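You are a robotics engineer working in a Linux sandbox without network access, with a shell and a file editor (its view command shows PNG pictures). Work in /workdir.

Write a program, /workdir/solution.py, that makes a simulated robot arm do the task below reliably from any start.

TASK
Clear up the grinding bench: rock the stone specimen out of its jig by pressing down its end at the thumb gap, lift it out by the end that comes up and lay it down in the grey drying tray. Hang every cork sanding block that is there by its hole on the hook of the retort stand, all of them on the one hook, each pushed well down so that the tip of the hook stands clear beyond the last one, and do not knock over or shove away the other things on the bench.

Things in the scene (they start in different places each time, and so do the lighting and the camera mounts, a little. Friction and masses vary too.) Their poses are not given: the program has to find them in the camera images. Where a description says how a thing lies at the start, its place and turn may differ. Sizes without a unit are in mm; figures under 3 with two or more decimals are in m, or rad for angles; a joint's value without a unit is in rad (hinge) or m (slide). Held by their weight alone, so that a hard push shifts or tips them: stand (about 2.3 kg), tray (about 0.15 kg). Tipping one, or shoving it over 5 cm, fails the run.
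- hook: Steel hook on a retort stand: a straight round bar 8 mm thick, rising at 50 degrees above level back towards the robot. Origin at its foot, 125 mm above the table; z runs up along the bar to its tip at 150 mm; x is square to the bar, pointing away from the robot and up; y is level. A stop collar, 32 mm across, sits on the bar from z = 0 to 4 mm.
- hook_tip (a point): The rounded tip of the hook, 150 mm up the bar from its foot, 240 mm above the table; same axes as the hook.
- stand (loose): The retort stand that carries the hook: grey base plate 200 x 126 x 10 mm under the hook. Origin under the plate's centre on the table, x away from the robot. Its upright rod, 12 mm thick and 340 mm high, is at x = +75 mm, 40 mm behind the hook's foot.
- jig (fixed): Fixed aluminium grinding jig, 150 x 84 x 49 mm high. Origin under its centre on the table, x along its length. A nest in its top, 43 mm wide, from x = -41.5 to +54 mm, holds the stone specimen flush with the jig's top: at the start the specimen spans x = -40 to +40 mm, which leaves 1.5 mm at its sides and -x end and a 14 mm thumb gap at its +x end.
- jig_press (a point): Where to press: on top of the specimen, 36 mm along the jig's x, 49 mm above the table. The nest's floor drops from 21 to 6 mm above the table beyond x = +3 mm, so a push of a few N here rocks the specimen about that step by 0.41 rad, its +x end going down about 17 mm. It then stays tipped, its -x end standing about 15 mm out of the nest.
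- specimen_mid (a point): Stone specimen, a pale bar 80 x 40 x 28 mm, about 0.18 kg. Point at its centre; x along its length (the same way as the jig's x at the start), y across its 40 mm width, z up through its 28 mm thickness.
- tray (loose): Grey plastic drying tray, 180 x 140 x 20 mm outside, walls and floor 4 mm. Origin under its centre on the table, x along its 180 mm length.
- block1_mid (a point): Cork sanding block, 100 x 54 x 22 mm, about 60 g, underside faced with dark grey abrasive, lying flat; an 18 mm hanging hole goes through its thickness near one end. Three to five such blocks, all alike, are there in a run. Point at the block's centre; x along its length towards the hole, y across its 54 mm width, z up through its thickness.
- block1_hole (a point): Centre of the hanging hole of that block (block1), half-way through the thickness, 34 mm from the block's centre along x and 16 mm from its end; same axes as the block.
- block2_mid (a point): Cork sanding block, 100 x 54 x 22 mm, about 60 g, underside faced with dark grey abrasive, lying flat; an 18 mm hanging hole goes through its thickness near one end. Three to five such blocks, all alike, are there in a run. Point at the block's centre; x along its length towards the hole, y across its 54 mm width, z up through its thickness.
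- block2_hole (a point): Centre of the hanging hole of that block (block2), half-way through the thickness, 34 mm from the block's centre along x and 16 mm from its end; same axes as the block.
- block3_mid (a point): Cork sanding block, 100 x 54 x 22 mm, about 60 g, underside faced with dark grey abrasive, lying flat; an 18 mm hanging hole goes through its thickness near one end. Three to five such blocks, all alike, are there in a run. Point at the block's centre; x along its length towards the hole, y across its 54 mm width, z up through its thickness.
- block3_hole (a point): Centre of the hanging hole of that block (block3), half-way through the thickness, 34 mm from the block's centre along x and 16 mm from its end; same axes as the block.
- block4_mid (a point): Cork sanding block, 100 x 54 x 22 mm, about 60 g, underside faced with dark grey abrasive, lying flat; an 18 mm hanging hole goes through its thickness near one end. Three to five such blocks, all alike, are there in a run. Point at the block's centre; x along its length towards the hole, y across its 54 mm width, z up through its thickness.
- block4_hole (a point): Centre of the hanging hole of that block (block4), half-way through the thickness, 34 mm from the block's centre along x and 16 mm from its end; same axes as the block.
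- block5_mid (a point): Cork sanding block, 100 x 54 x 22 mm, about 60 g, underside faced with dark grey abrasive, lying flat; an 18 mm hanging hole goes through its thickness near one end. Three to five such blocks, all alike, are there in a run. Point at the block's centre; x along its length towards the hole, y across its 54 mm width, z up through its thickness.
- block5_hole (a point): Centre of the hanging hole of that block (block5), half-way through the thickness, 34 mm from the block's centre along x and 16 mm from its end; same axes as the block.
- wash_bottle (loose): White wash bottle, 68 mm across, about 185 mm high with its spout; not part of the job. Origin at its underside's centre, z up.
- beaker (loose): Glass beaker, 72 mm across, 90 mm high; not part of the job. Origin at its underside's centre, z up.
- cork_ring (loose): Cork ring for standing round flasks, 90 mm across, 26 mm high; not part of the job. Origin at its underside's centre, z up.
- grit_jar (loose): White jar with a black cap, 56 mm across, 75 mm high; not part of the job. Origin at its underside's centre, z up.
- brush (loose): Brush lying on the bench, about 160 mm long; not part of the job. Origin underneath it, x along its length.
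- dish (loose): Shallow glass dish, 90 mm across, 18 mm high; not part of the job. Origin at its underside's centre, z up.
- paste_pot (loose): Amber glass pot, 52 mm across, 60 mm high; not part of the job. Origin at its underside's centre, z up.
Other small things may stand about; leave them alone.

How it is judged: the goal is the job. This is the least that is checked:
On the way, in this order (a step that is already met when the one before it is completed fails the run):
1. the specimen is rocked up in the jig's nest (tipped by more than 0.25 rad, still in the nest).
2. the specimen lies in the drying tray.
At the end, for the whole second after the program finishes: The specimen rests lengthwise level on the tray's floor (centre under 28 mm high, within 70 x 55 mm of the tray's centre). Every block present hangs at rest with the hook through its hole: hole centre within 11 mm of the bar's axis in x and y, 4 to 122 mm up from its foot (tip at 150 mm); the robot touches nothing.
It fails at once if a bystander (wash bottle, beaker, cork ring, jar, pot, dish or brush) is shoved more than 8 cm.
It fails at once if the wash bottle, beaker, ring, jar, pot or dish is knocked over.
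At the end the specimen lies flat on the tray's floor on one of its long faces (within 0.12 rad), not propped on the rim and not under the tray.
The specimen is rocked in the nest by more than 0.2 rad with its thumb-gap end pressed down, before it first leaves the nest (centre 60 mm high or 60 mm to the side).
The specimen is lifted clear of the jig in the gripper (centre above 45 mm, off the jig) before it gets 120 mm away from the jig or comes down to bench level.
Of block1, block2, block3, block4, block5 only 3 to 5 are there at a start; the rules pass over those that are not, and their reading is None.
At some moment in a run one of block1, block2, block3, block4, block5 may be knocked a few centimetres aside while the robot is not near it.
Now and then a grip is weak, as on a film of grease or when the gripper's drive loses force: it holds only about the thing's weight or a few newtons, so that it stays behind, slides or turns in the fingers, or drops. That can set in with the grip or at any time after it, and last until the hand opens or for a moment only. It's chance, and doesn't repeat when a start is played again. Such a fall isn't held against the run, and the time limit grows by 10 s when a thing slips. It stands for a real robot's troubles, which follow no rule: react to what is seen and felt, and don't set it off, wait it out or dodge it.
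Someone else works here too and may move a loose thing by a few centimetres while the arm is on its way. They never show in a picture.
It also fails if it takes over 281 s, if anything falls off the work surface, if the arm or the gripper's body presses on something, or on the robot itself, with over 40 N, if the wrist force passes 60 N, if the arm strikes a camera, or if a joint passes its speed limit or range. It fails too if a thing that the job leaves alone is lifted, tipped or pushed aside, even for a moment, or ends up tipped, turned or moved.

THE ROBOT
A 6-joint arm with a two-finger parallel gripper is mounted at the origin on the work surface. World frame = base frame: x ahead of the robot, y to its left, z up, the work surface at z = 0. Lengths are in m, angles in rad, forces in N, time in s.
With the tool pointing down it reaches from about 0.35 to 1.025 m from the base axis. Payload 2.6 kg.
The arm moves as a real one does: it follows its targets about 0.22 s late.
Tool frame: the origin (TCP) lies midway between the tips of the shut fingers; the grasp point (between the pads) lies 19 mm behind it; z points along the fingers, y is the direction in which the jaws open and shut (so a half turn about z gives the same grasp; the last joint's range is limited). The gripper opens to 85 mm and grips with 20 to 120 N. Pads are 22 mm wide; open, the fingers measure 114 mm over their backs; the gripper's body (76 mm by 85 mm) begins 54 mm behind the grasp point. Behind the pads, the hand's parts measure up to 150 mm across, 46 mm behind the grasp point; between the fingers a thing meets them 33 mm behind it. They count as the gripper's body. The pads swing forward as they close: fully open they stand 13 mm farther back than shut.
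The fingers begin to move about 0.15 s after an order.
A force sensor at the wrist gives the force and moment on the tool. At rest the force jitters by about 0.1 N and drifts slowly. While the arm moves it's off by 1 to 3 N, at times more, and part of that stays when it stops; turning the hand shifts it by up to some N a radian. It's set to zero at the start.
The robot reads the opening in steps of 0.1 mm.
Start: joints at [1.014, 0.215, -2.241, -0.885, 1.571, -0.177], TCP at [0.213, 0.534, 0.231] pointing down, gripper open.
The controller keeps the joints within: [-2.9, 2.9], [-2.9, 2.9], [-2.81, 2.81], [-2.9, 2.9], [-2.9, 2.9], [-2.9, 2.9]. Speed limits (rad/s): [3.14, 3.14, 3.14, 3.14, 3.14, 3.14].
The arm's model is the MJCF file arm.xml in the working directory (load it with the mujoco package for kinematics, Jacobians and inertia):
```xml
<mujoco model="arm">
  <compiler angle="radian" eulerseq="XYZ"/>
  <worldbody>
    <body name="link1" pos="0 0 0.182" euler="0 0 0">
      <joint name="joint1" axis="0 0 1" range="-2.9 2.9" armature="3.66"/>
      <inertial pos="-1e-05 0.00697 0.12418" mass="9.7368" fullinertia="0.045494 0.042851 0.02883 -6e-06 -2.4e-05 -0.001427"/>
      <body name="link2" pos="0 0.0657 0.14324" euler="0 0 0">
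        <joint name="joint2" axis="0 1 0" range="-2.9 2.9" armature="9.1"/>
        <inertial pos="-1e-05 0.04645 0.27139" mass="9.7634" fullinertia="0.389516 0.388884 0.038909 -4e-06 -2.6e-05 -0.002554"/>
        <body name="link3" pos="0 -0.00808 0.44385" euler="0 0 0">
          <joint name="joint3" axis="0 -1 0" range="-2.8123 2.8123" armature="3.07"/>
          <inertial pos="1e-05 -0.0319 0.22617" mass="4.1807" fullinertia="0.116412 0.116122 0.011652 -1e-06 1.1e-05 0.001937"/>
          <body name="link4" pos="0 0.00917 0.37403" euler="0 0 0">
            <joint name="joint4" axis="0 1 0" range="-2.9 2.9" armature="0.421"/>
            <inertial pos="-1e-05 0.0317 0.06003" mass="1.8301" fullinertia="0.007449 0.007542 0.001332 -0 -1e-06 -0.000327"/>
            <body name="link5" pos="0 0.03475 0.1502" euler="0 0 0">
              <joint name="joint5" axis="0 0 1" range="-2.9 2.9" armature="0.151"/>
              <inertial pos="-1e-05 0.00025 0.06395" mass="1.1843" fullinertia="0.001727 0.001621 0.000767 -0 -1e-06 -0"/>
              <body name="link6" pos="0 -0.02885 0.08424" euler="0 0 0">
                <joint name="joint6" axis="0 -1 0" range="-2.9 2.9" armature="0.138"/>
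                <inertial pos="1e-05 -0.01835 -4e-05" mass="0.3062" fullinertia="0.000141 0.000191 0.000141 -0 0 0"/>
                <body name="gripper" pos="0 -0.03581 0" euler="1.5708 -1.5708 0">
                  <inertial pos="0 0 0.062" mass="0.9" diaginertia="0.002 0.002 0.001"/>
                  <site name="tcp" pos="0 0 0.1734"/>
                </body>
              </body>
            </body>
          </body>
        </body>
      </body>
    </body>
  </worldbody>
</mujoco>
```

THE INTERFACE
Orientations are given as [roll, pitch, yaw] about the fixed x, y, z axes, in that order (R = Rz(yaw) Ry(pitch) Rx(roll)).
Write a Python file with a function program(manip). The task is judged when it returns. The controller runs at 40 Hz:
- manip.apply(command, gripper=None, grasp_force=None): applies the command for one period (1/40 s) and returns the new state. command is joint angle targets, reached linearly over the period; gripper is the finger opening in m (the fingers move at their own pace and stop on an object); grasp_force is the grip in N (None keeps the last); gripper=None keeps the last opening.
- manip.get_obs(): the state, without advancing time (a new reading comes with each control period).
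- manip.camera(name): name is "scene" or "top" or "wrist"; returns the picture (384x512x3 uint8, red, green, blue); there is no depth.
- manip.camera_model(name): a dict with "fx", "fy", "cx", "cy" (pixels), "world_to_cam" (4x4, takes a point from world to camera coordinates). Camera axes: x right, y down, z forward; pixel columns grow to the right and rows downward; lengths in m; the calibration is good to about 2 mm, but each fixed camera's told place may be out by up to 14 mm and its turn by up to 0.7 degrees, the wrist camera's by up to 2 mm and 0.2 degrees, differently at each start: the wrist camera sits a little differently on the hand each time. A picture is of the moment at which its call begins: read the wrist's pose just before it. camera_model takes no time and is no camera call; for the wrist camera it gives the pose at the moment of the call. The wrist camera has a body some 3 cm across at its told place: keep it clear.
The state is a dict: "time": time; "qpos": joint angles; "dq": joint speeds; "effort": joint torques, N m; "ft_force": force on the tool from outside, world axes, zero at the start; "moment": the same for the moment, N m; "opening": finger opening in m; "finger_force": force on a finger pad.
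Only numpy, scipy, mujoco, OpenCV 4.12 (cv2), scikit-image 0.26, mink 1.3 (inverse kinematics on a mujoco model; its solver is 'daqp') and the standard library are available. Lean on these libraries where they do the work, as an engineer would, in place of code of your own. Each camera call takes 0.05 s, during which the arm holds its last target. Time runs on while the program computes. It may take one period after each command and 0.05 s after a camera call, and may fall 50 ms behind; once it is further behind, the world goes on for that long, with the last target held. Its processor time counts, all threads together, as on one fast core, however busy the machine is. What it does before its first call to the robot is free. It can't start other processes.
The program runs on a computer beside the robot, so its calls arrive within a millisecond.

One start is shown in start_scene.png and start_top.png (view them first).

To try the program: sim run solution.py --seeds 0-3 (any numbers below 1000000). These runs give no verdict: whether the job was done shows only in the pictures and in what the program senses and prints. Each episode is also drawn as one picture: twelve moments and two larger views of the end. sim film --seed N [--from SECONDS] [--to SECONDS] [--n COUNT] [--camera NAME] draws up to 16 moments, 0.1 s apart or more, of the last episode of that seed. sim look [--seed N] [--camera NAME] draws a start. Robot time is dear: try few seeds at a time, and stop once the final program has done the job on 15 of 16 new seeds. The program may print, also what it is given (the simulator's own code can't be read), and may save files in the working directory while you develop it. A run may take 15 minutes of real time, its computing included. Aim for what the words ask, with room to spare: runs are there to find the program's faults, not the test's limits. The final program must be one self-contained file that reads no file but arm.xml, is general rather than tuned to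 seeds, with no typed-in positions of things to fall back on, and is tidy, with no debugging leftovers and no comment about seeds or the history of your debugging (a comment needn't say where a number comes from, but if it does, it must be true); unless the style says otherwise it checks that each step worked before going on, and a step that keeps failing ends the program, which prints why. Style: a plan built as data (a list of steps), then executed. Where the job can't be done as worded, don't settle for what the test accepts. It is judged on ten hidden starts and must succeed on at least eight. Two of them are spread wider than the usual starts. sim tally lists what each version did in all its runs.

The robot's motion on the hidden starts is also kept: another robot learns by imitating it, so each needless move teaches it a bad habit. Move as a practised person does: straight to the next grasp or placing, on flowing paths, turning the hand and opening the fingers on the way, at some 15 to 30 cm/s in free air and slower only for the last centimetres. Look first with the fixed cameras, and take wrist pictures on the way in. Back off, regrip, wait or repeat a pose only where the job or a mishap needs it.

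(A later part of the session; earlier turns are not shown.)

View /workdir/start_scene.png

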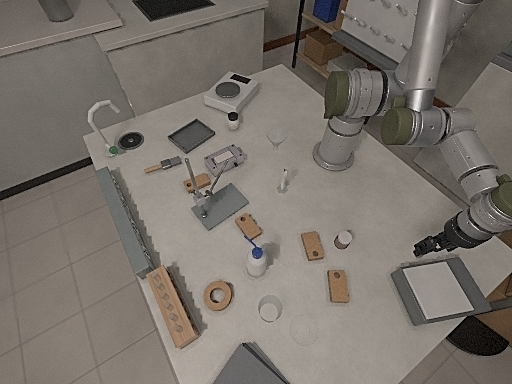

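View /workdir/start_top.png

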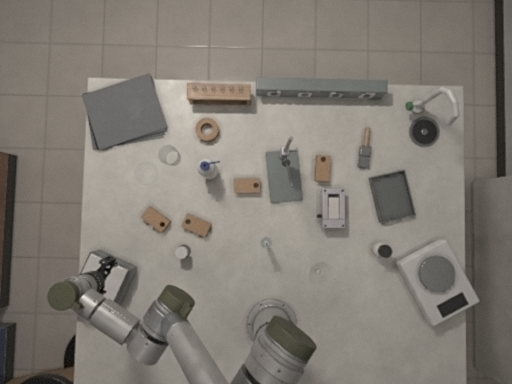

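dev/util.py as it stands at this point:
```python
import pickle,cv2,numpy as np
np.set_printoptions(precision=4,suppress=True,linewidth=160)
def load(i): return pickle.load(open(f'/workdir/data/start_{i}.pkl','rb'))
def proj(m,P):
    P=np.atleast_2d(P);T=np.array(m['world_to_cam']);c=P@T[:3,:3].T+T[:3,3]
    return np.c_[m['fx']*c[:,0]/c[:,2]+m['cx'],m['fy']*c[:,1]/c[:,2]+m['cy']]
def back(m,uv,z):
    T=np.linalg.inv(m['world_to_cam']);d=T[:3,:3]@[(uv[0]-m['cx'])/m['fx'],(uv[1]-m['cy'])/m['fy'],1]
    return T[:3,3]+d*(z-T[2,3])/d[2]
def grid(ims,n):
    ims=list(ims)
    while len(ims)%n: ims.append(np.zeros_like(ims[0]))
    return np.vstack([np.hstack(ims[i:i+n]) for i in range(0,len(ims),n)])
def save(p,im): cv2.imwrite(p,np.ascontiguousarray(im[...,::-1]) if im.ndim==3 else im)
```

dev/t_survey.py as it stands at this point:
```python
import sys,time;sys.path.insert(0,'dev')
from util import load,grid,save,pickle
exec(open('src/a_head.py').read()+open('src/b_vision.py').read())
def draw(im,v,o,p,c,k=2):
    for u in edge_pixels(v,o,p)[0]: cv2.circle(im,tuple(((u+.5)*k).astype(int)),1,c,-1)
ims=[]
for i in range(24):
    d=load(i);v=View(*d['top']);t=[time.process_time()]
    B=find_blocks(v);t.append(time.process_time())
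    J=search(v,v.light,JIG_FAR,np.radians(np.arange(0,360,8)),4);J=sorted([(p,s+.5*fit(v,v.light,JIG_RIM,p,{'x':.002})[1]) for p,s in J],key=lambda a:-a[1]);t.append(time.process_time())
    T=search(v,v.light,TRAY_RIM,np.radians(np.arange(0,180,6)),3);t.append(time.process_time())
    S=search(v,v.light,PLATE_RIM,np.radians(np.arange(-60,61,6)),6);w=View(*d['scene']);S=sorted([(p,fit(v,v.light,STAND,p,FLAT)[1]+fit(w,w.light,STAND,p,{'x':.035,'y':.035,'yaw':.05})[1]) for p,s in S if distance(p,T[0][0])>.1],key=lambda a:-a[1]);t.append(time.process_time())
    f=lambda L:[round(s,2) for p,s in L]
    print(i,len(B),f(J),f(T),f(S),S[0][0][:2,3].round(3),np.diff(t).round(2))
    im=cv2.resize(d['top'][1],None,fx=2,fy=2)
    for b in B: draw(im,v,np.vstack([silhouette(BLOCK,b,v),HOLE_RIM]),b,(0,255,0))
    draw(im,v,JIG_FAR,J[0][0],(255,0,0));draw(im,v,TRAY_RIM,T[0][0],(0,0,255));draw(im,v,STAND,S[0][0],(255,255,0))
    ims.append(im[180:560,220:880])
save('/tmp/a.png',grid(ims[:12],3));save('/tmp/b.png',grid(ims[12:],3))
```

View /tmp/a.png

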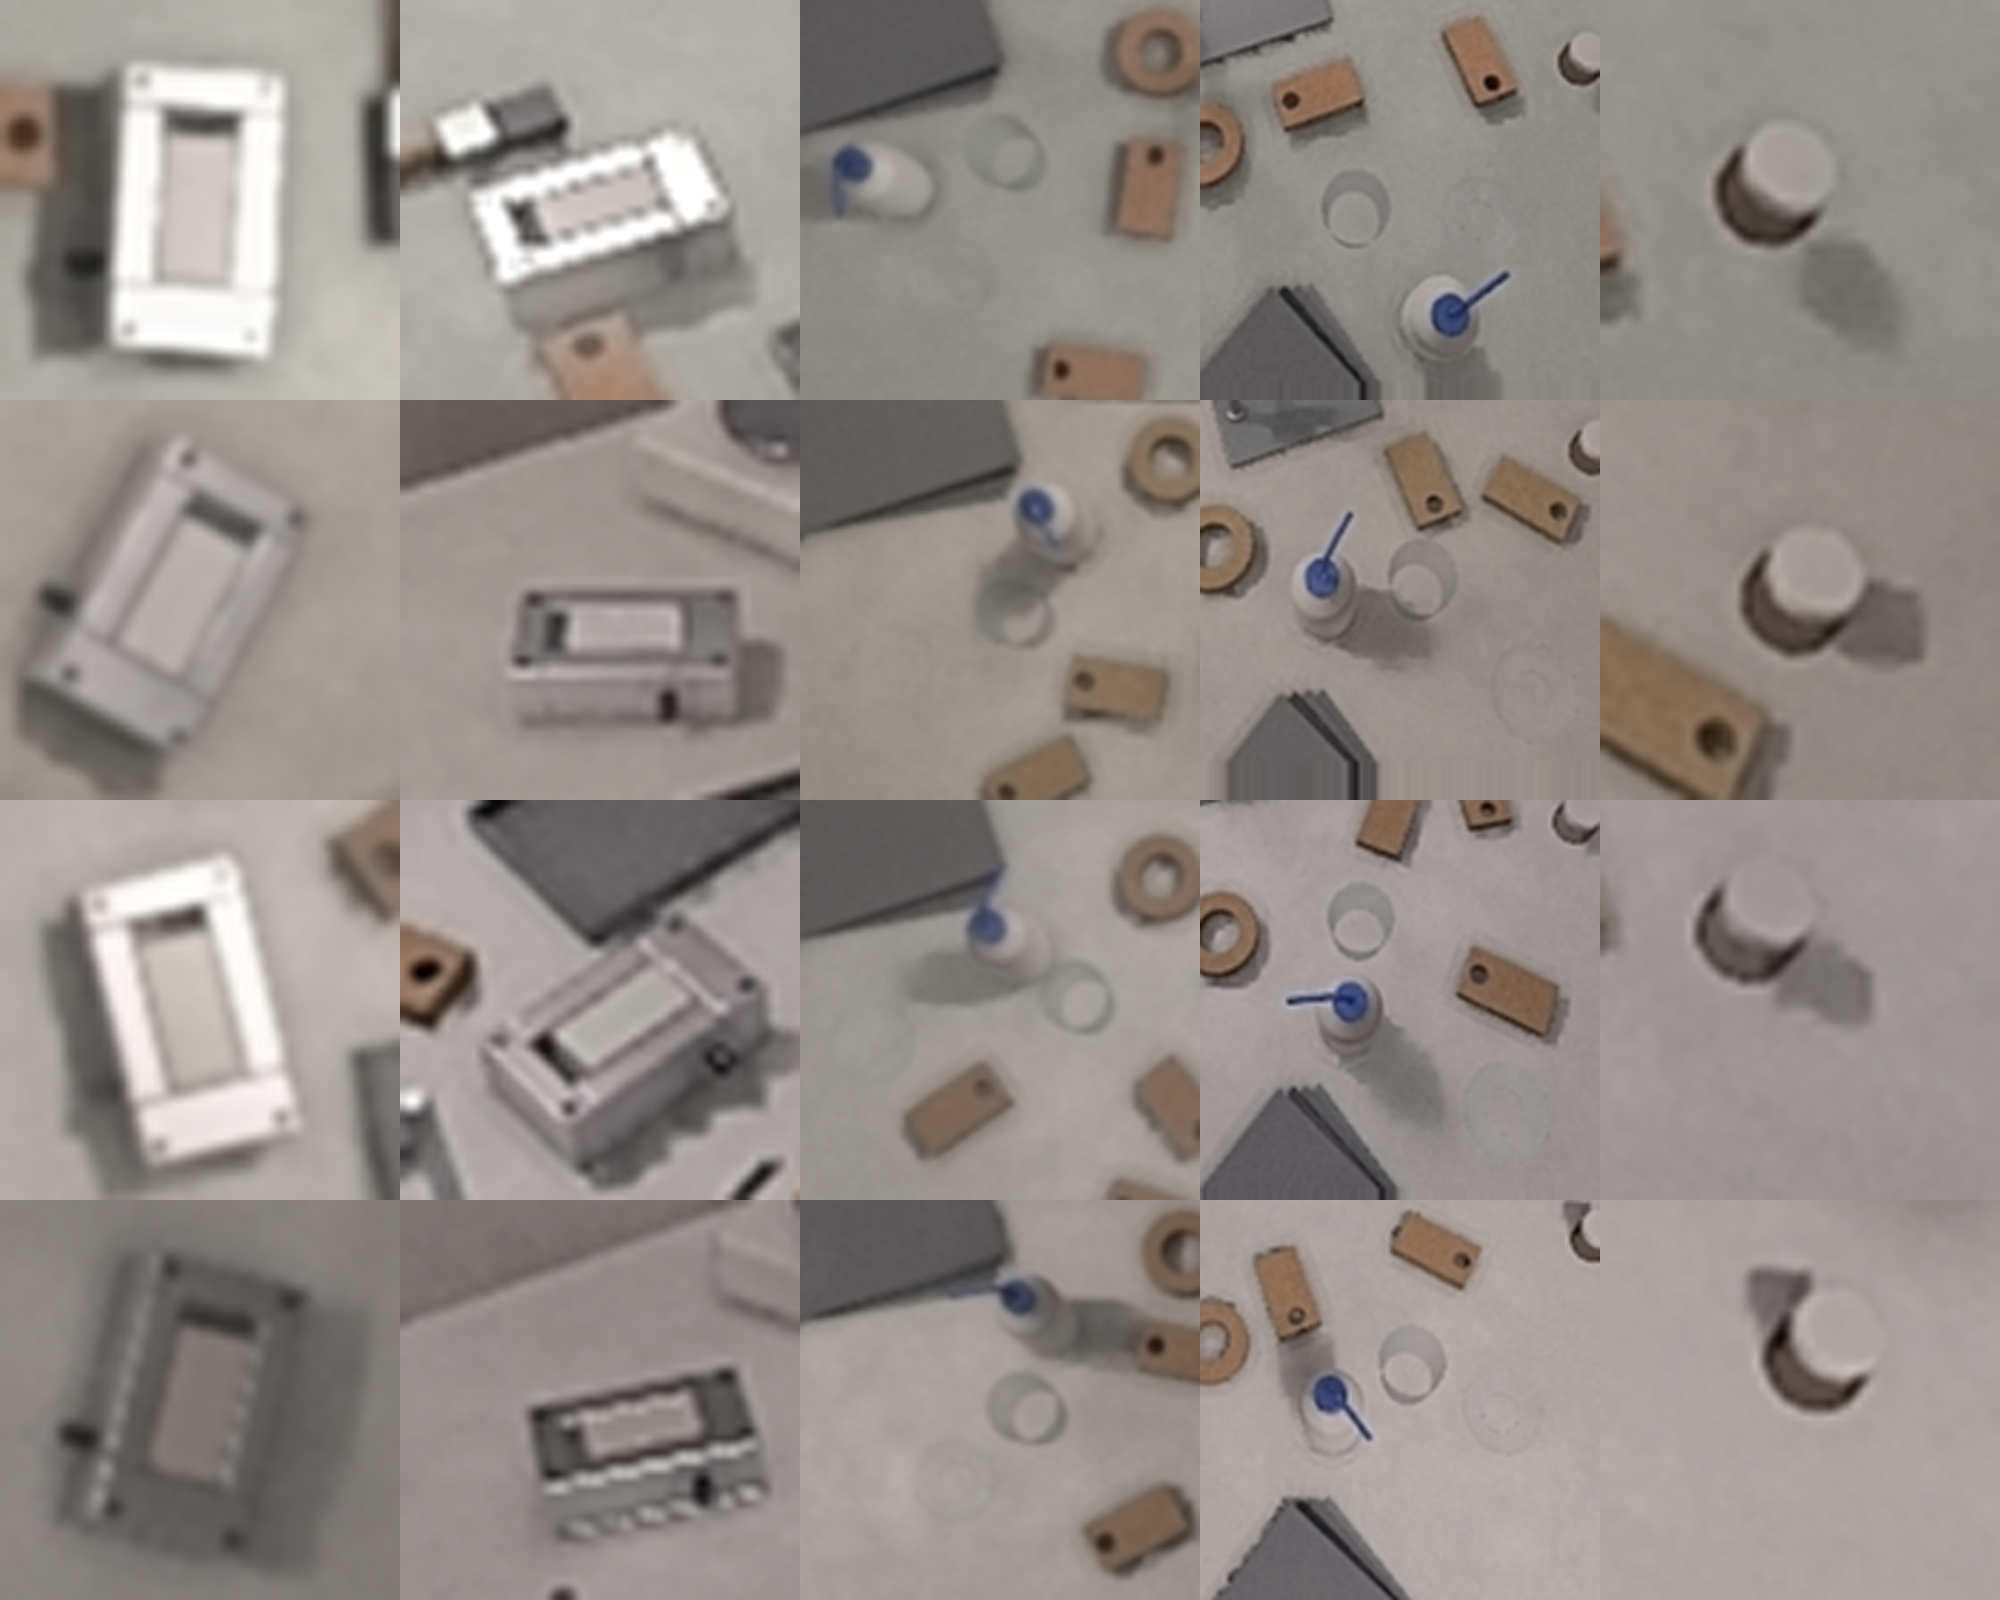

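```bash
cd /workdir; cat > src/c_survey.py <<'E'

def find_tray(top):
    tray, score = search(top, top.light, TRAY_RIM, np.radians(np.arange(0, 180, 6)), 3)[0]
    if score < 0.4:
        raise Failed("the tray is not in the top picture")
    return tray


def find_stand(top, scene, taken):
    """The stand's pose by the top camera, and how far off the scene camera puts it."""
    ranked = []
    for pose, _ in search(top, top.light, PLATE_RIM, np.radians(np.arange(-60, 61, 6)), 6):
        if all(distance(pose, other) > 0.1 for other in taken):
            pose, score = fit(top, top.light, STAND, pose, FLAT)
            seen, second = fit(scene, scene.light, STAND, pose, {"x": 0.04, "y": 0.04, "yaw": 0.05})
            ranked.append((score + second, pose, seen[:3, 3] - pose[:3, 3]))
    score, pose, offset = max(ranked, key=lambda item: item[0], default=(0, None, None))
    if score < 0.7:
        raise Failed("the stand is not in the fixed cameras' pictures")
    return pose, offset


def find_jig(top, taken):
    """The jig is told by its dark marks or, when it glares, by its bright top."""
    yaws = np.radians(np.arange(0, 360, 8))
    bright = rectangle(JIG, JIG[2], HIGHER, 0.006)
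    spots = search(top, top.light, JIG_FAR, yaws, 4) + search(top, top.light, bright, yaws[:23], 2)
    outline = np.vstack([JIG_FAR, JIG_RIM])
    ranked = [fit(top, top.light, outline, pose @ frame(yaw=yaw), {**FLAT, "x": 0.014})
              for pose, _ in spots for yaw in (0, np.pi)
              if all(distance(pose, other) > 0.1 for other in taken)
              and top.sees(top.project(pose[None, :3, 3]))[0]]
    jig, score = max(ranked, key=lambda item: item[1], default=(None, 0))
    if score < 0.28:
        raise Failed("the jig is not in the top picture")
    return jig


def ring_map(view, radius, height, area, cell):
    """For each spot of the area, how well a level circle there lies on edges of any sign."""
    flat = view.rectified(view.light, area, height, cell)
    gx, gy = cv2.Sobel(flat, -1, 0, 1) / 4, cv2.Sobel(flat, -1, 1, 0) / 4
    strength = gx * gx + gy * gy + 0.3 ** 2
    half = int(radius / cell) + 2
    u, v = np.mgrid[-half:half + 1, -half:half + 1]
    band = np.maximum(1 - np.abs(np.hypot(u, v) - radius / cell), 0)
    angle = 2 * np.arctan2(v, u)
    return (cv2.filter2D((gx * gx - gy * gy) / strength, -1, band * np.cos(angle))
            + cv2.filter2D(2 * gx * gy / strength, -1, band * np.sin(angle))) / band.sum()


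def find_round_things(top, scene, scene_offset, taken, cell=0.004):
    """Poses of the beaker, jar and pot, by their rims and feet in both fixed cameras."""
    x, y = np.meshgrid(np.arange(*BENCH[0], cell), np.arange(*BENCH[1], cell), indexing="ij")
    scene_area = [(low + d, high + d - 1e-9) for (low, high), d in zip(BENCH, scene_offset)]
    scores = {}
    for name in ("jar", "pot", "beaker"):
        radius, height = ROUND_THINGS[name]
        above, aside = [sum(ring_map(view, radius, z, area, cell)[:x.shape[0], :x.shape[1]] for z in (0.002, height))
                        for view, area in ((top, BENCH), (scene, scene_area))]
        scores[name] = above + cv2.dilate(aside, np.ones((5, 5), np.uint8))
    free = np.hypot(x, y) > 0.2
    found = {}
    while scores:
        for pose in [*taken, *found.values()]:
            free &= np.hypot(x - pose[0, 3], y - pose[1, 3]) > 0.055
        name = max(scores, key=lambda key: scores[key][free].max())
        score = np.where(free, scores.pop(name), 0)
        spot = np.unravel_index(np.argmax(score), x.shape)
        found[name] = frame(x[spot], y[spot])
        DEBUG.append((name, round(float(score[spot]), 2)))
    return found


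def find_bottle(top):
    """The wash bottle by its blue cap, with x along its spout; None if there is none."""
    blue = top.rectified(np.clip(-top.warmth, 0, 5), BENCH, BOTTLE_CAP, 0.004)
    cap = cv2.blur(blue, (7, 7))
    spot = np.array(np.unravel_index(np.argmax(cap), cap.shape))
    if cap.max() < 2:
        return None
    yaws = np.radians(np.arange(0, 360, 10))
    rays = spot + np.dstack([np.outer(f(yaws), np.arange(7, 14)) for f in (np.cos, np.sin)])
    return frame(*(np.array(BENCH)[:, 0] + 0.004 * spot),
                 yaw=yaws[np.argmax(sample(blue, rays[..., ::-1]).sum(axis=1))])

E
sed -i 's/^BENCH = /BOTTLE_CAP = 0.160\nDEBUG = []\nBENCH = /' src/a_head.py
cat > dev/t_survey.py <<'E'
import sys,time;sys.path.insert(0,'dev')
from util import load,grid,save,pickle
exec(open('src/a_head.py').read()+open('src/b_vision.py').read()+open('src/c_survey.py').read())
def draw(im,v,o,p,c,k=2):
    for u in edge_pixels(v,o,p)[0]: cv2.circle(im,tuple(((u+.5)*k).astype(int)),1,c,-1)
ims=[]
for i in range(24):
    d=load(i);v=View(*d['top']);w=View(*d['scene']);t=[time.process_time()]
    v.hide(np.array([[.27,.65,.2],[.27,.5,.2],[-.1,.7,.2],[-.1,0,.3],[.1,0,.3]]),3)
    B=find_blocks(v);T=find_tray(v);S,off=find_stand(v,w,[T]);J=find_jig(v,[T,S]);t.append(time.process_time())
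    bo=find_bottle(v);DEBUG.clear();R=find_round_things(v,w,off,[*B,T,S,J,bo]);t.append(time.process_time())
    print(i,len(B),round(fit(v,v.light,np.vstack([JIG_FAR,JIG_RIM]),J,FLAT)[1],2),round(fit(v,v.light,np.vstack([JIG_FAR,JIG_RIM]),J@frame(yaw=np.pi),{**FLAT,'x':.014})[1],2),off.round(3),DEBUG,np.diff(t).round(2))
    im=cv2.resize(d['top'][1],None,fx=2,fy=2)
    draw(im,v,JIG_FAR,J,(255,0,0))
    for (n,p),c in zip(sorted({**R,'bottle':bo}.items()),[(0,255,255),(255,0,255),(255,128,0),(0,255,0)]):
        r,h=ROUND_THINGS[n];draw(im,v,np.vstack([ring(0,0,z,r,0,14) for z in (0,h)]),p,c)
    draw(im,v,edge((0,0,.18),(.07,0,.18),0,8),bo,(255,255,0))
    ims.append(im[180:560,220:880])
save('/tmp/a.png',grid(ims[:12],3));save('/tmp/b.png',grid(ims[12:],3))
E
export OMP_NUM_THREADS=1 OPENBLAS_NUM_THREADS=1; python dev/t_survey.py
```

View /tmp/b.png

```text
0 3 0.48 0.37 [-0.018  0.002  0.   ] [('pot', 2.45), ('jar', 1.98), ('beaker', 1.82)] [0.8  0.16]
1 5 0.44 0.34 [ 0.019 -0.011  0.   ] [('jar', 2.62), ('pot', 1.96), ('beaker', 1.72)] [0.72 0.14]
2 4 0.38 0.32 [-0.015  0.022  0.   ] [('pot', 2.54), ('beaker', 2.22), ('jar', 1.95)] [0.67 0.14]
3 5 0.47 0.38 [0.003 0.02  0.   ] [('pot', 2.43), ('beaker', 2.34), ('jar', 1.92)] [0.73 0.17]
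4 5 0.54 0.44 [0.01 0.   0.  ] [('jar', 2.32), ('beaker', 2.07), ('pot', 1.46)] [0.83 0.15]
5 4 0.53 0.42 [ 0.006 -0.002  0.   ] [('jar', 2.11), ('pot', 2.11), ('beaker', 1.99)] [0.79 0.16]
6 3 0.48 0.38 [0.015 0.009 0.   ] [('jar', 1.99), ('beaker', 1.91), ('pot', 1.68)] [0.78 0.15]
7 5 0.46 0.34 [-0.008  0.011  0.   ] [('pot', 2.32), ('beaker', 2.27), ('jar', 2.12)] [0.79 0.17]
8 3 0.51 0.41 [0.015 0.007 0.   ] [('pot', 2.54), ('beaker', 2.15), ('jar', 1.75)] [0.78 0.16]
9 4 0.49 0.38 [-0.018  0.008  0.   ] [('pot', 2.56), ('beaker', 2.13), ('jar', 2.0)] [0.79 0.16]
10 3 0.49 0.34 [0.004 0.011 0.   ] [('jar', 2.36), ('pot', 2.11), ('beaker', 1.86)] [0.8  0.16]
11 4 0.48 0.4 [ 0.014 -0.003  0.   ] [('jar', 2.4), ('beaker', 2.22), ('pot', 1.94)] [0.78 0.16]
12 3 0.39 0.22 [ 0.005 -0.006  0.   ] [('pot', 2.29), ('beaker', 2.01), ('jar', 1.74)] [0.81 0.16]
13 4 0.49 0.39 [-0.018 -0.005  0.   ] [('pot', 2.3), ('beaker', 2.27), ('jar', 2.04)] [0.71 0.13]
14 5 0.5 0.3 [0.006 0.004 0.   ] [('beaker', 2.18), ('pot', 2.14), ('jar', 1.57)] [0.71 0.14]
15 5 0.41 0.25 [-0.003 -0.     0.   ] [('pot', 2.39), ('beaker', 2.37), ('jar', 2.19)] [0.7  0.14]
16 4 0.51 0.33 [0.016 0.033 0.   ] [('beaker', 2.23), ('jar', 2.05), ('pot', 1.89)] [0.7  0.13]
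17 4 0.4 0.33 [ 0.027 -0.004  0.   ] [('jar', 2.33), ('pot', 2.22), ('beaker', 2.05)] [0.67 0.14]
18 5 0.54 0.4 [0.001 0.005 0.   ] [('pot', 2.4), ('beaker', 2.23), ('jar', 1.44)] [0.71 0.14]
19 5 0.43 0.27 [-0.013 -0.005  0.   ] [('jar', 2.46), ('beaker', 2.2), ('pot', 1.95)] [0.69 0.14]
20 4 0.54 0.4 [0.003 0.004 0.   ] [('pot', 2.2), ('beaker', 2.17), ('jar', 1.88)] [0.71 0.13]
21 3 0.52 0.42 [-0.01  -0.015  0.   ] [('jar', 2.35), ('pot', 2.34), ('beaker', 1.98)] [0.76 0.14]
22 5 0.5 0.37 [-0.006  0.019  0.   ] [('pot', 2.37), ('beaker', 2.16), ('jar', 2.02)] [0.72 0.14]
23 3 0.48 0.37 [-0.006  0.018  0.   ] [('beaker', 2.19), ('jar', 2.09), ('pot', 2.0)] [0.72 0.13]
```

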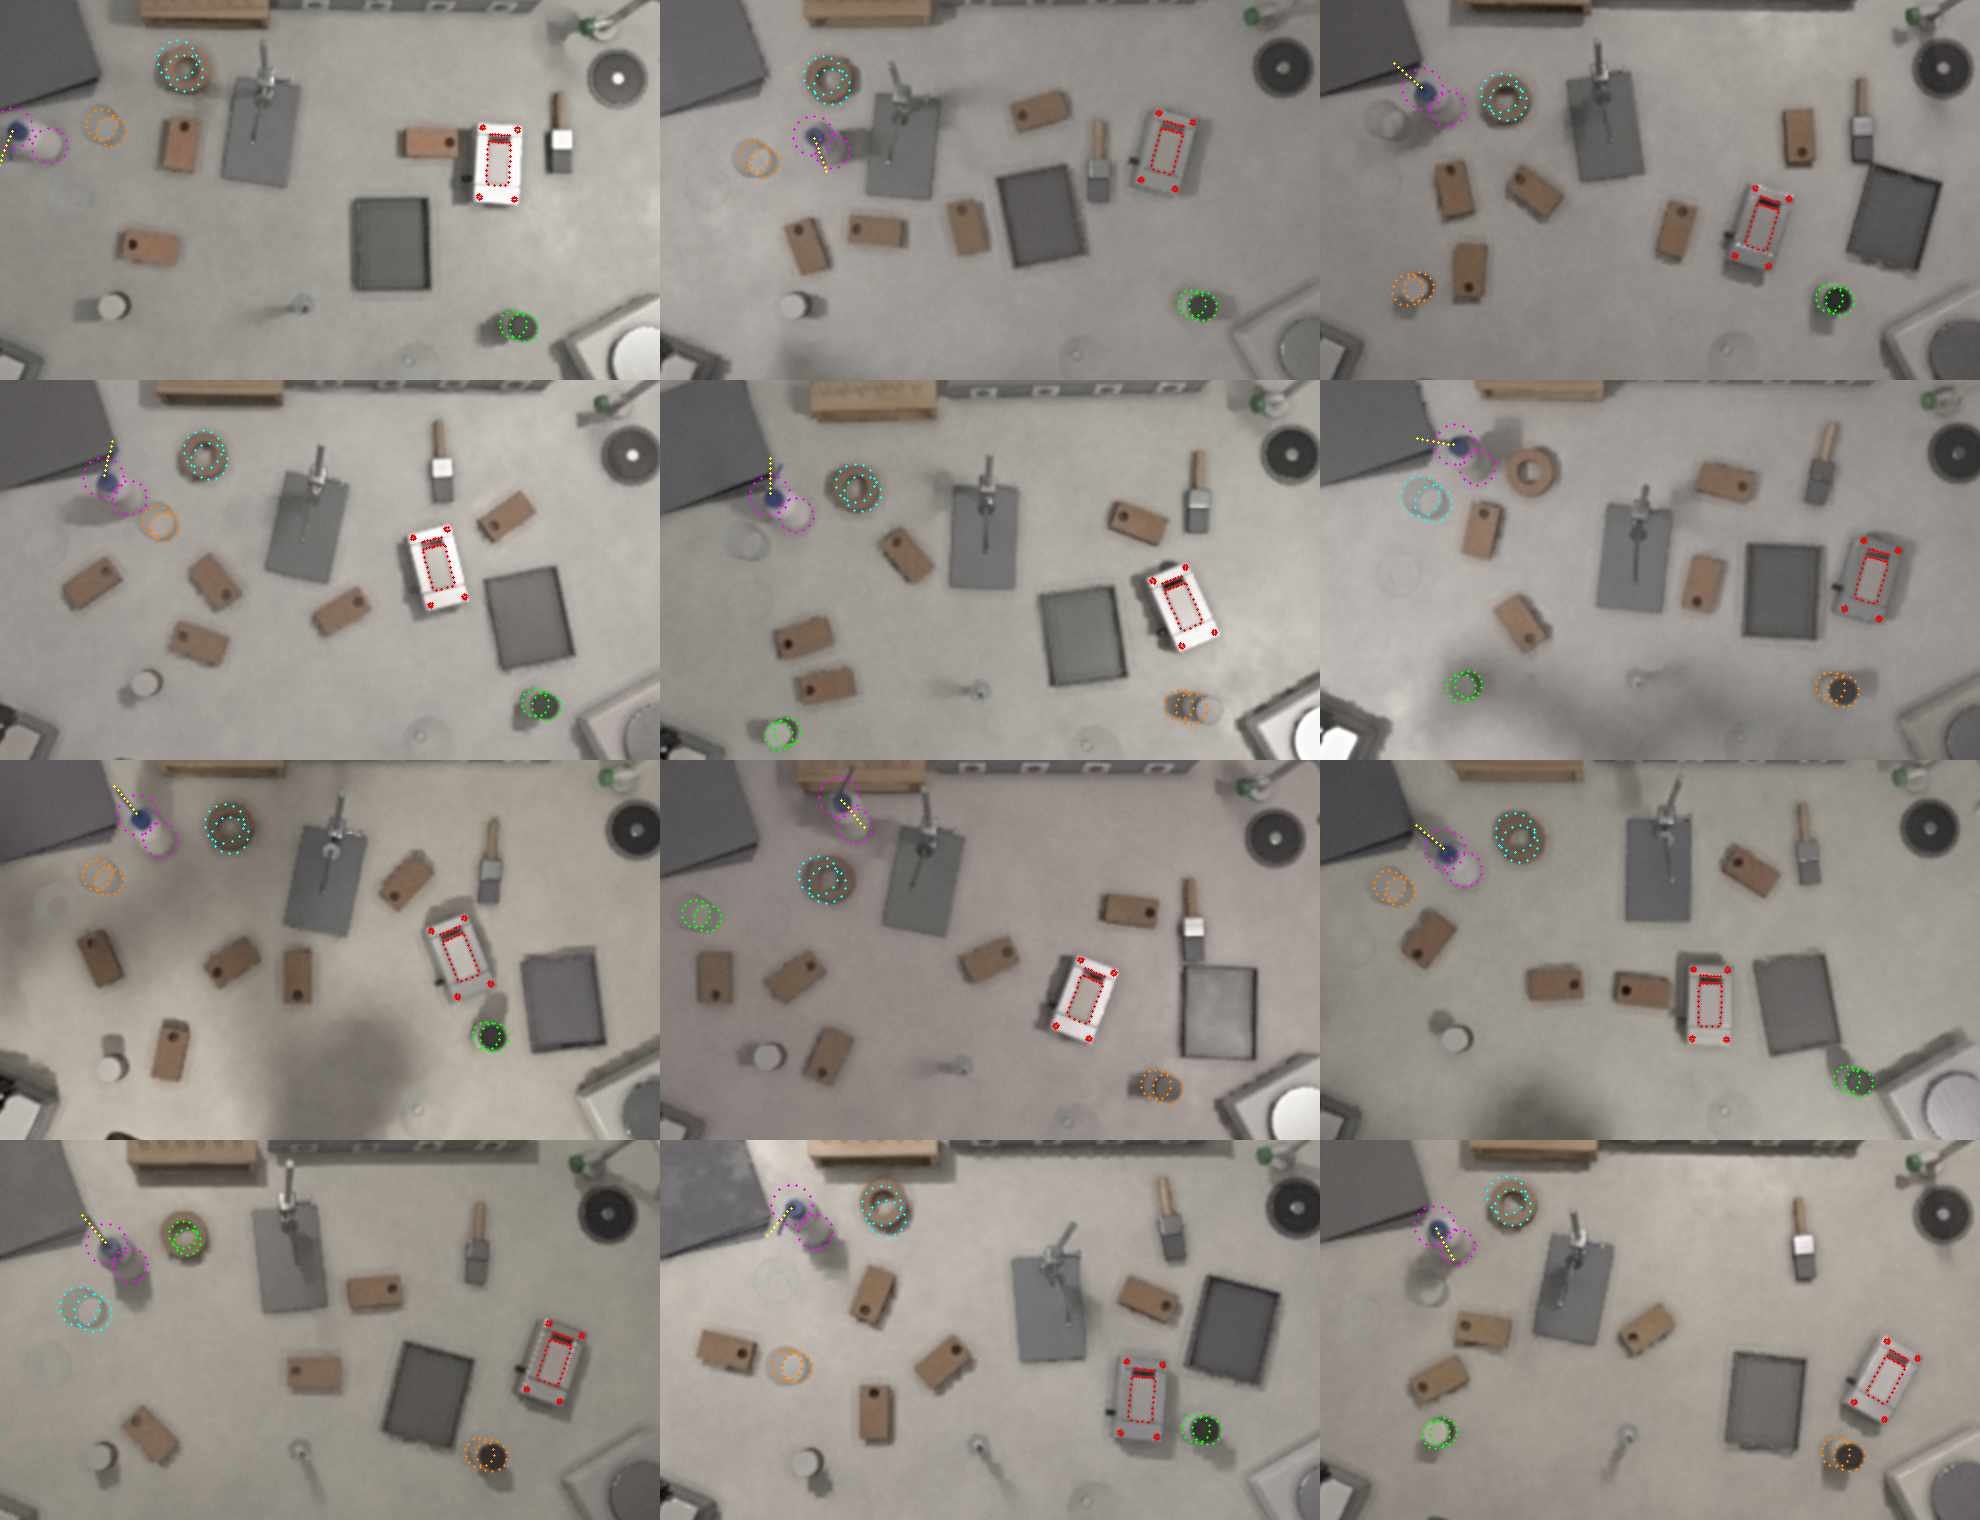

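```bash
cd /workdir; python - <<'E'
s=open('src/c_survey.py').read()
a=s.index('def find_round_things');b=s.index('def find_bottle')
s=s[:a]+'''def find_pots(top, scene, scene_offset, taken, cell=0.004):
    """Poses of upright round things (beaker, jar, pot), by their rims and feet in both fixed cameras."""
    x, y = np.meshgrid(np.arange(*BENCH[0], cell), np.arange(*BENCH[1], cell), indexing="ij")
    scene_area = [(low + d, high + d + cell) for (low, high), d in zip(BENCH, scene_offset)]
    score = np.zeros_like(x)
    for radius, height in POT_SHAPES:
        above, aside = [sum(ring_map(view, radius, z, area, cell)[:x.shape[0], :x.shape[1]] for z in (0.002, height))
                        for view, area in ((top, BENCH), (scene, scene_area))]
        score = np.maximum(score, above + cv2.dilate(aside, np.ones((5, 5), np.uint8)))
    score[cv2.blur(top.rectified(top.cork, BENCH, BLOCK[2], cell), (15, 15)) > 0.25] = 0
    for pose in taken:
        score[np.hypot(x - pose[0, 3], y - pose[1, 3]) < 0.06] = 0
    DEBUG.append([round(score[i, j],2) for i, j in peaks(score, MAX_POTS, 25)])
    return [frame(x[i, j], y[i, j]) for i, j in peaks(score, MAX_POTS, 25) if score[i, j] > 1.1]


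'''+s[b:]
s=s.replace('''    """The wash bottle by its blue cap, with x along its spout; None if there is none."""''','''    """The wash bottle by its blue cap; None if there is none."""''')
a=s.index('    spot = np.array(np.unravel_index(np.argmax(cap)')
s=s[:a]+'''    spot = np.array(np.unravel_index(np.argmax(cap), cap.shape))
    return frame(*(np.array(BENCH)[:, 0] + 0.004 * spot)) if cap.max() > 2 else None

'''
open('src/c_survey.py','w').write(s)
s=open('src/a_head.py').read()
a=s.index('ROUND_THINGS');b=s.index('BOTTLE_CAP')
s=s[:a]+'''POT_SHAPES = ((0.032, 0.090), (0.028, 0.075), (0.026, 0.060))            # radius, height
MAX_POTS, MAX_BLOCKS = 6, 5
'''+s[b:]
open('src/a_head.py','w').write(s)
s=open('dev/t_survey.py').read()
s=s.replace('find_round_things','find_pots')
a=s.index("    for (n,p),c in zip");b=s.index("    ims.append")
s=s[:a]+"    for p,c in zip(R,[(0,255,0)]*3+[(255,0,255)]*3): draw(im,v,ring(0,0,.07,.034,0,18),p,c)\n"+s[b:]
open('dev/t_survey.py','w').write(s)
E
python dev/t_survey.py | cut -c1-200 | sed 's/np.float64//g'
```

View /tmp/b.png

```text
0 3 0.48 0.37 [-0.018  0.002  0.   ] [[(2.45), (2.25), (1.55), (1.54), (1.34), (1.29)]] [0.66 0.13]
1 5 0.44 0.34 [ 0.019 -0.011  0.   ] [[(2.62), (2.15), (1.44), (1.44), (1.33), (1.28)]] [0.66 0.13]
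2 4 0.38 0.32 [-0.015  0.022  0.   ] [[(2.54), (2.22), (1.45), (1.4), (1.35), (1.26)]] [0.63 0.13]
3 5 0.47 0.38 [0.003 0.02  0.   ] [[(2.43), (2.26), (1.83), (1.81), (1.39), (1.14)]] [0.67 0.12]
4 5 0.54 0.44 [0.01 0.   0.  ] [[(2.32), (1.46), (1.43), (1.28), (1.22), (1.14)]] [0.66 0.12]
5 4 0.53 0.42 [ 0.006 -0.002  0.   ] [[(2.36), (2.11), (2.11), (1.25), (1.23), (1.22)]] [0.66 0.12]
6 3 0.48 0.38 [0.015 0.009 0.   ] [[(1.99), (1.68), (1.56), (1.39), (1.24), (1.15)]] [0.63 0.12]
7 5 0.46 0.34 [-0.008  0.011  0.   ] [[(2.49), (2.23), (2.02), (1.77), (1.42), (1.27)]] [0.66 0.12]
8 3 0.51 0.41 [0.015 0.007 0.   ] [[(2.54), (2.16), (1.97), (1.31), (1.3), (1.3)]] [0.63 0.12]
9 4 0.49 0.38 [-0.018  0.008  0.   ] [[(2.56), (2.3), (2.19), (1.46), (1.36), (1.35)]] [0.62 0.12]
10 3 0.49 0.34 [0.004 0.011 0.   ] [[(2.36), (2.11), (1.56), (1.43), (1.37), (1.31)]] [0.66 0.12]
11 4 0.48 0.4 [ 0.014 -0.003  0.   ] [[(2.4), (1.94), (1.89), (1.42), (1.4), (1.22)]] [0.65 0.12]
12 3 0.39 0.22 [ 0.005 -0.006  0.   ] [[(2.29), (1.92), (1.84), (1.29), (1.26), (1.22)]] [0.65 0.12]
13 4 0.49 0.39 [-0.018 -0.005  0.   ] [[(2.35), (2.3), (1.73), (1.61), (1.37), (1.31)]] [0.62 0.12]
14 5 0.5 0.3 [0.006 0.004 0.   ] [[(2.14), (1.78), (1.5), (1.49), (1.47), (1.33)]] [0.67 0.12]
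15 5 0.41 0.25 [-0.003 -0.     0.   ] [[(2.39), (2.19), (1.72), (1.61), (1.45), (1.3)]] [0.66 0.12]
16 4 0.51 0.33 [0.016 0.033 0.   ] [[(2.05), (1.89), (1.72), (1.52), (1.5), (1.34)]] [0.67 0.12]
17 4 0.4 0.33 [ 0.027 -0.004  0.   ] [[(2.33), (2.29), (2.22), (1.54), (1.33), (1.24)]] [0.62 0.12]
18 5 0.54 0.4 [0.001 0.005 0.   ] [[(2.4), (1.61), (1.48), (1.45), (1.44), (1.22)]] [0.66 0.12]
19 5 0.43 0.27 [-0.013 -0.005  0.   ] [[(2.46), (1.97), (1.88), (1.37), (1.31), (1.2)]] [0.64 0.12]
20 4 0.54 0.4 [0.003 0.004 0.   ] [[(2.2), (2.06), (1.89), (1.4), (1.38), (1.22)]] [0.63 0.12]
21 3 0.52 0.42 [-0.01  -0.015  0.   ] [[(2.35), (2.3), (1.8), (1.68), (1.42), (1.35)]] [0.66 0.12]
22 5 0.5 0.37 [-0.006  0.019  0.   ] [[(2.37), (2.15), (1.77), (1.65), (1.52), (1.4)]] [0.65 0.12]
23 3 0.48 0.37 [-0.006  0.018  0.   ] [[(2.09), (2.0), (1.62), (1.53), (1.44), (1.25)]] [0.66 0.13]
```

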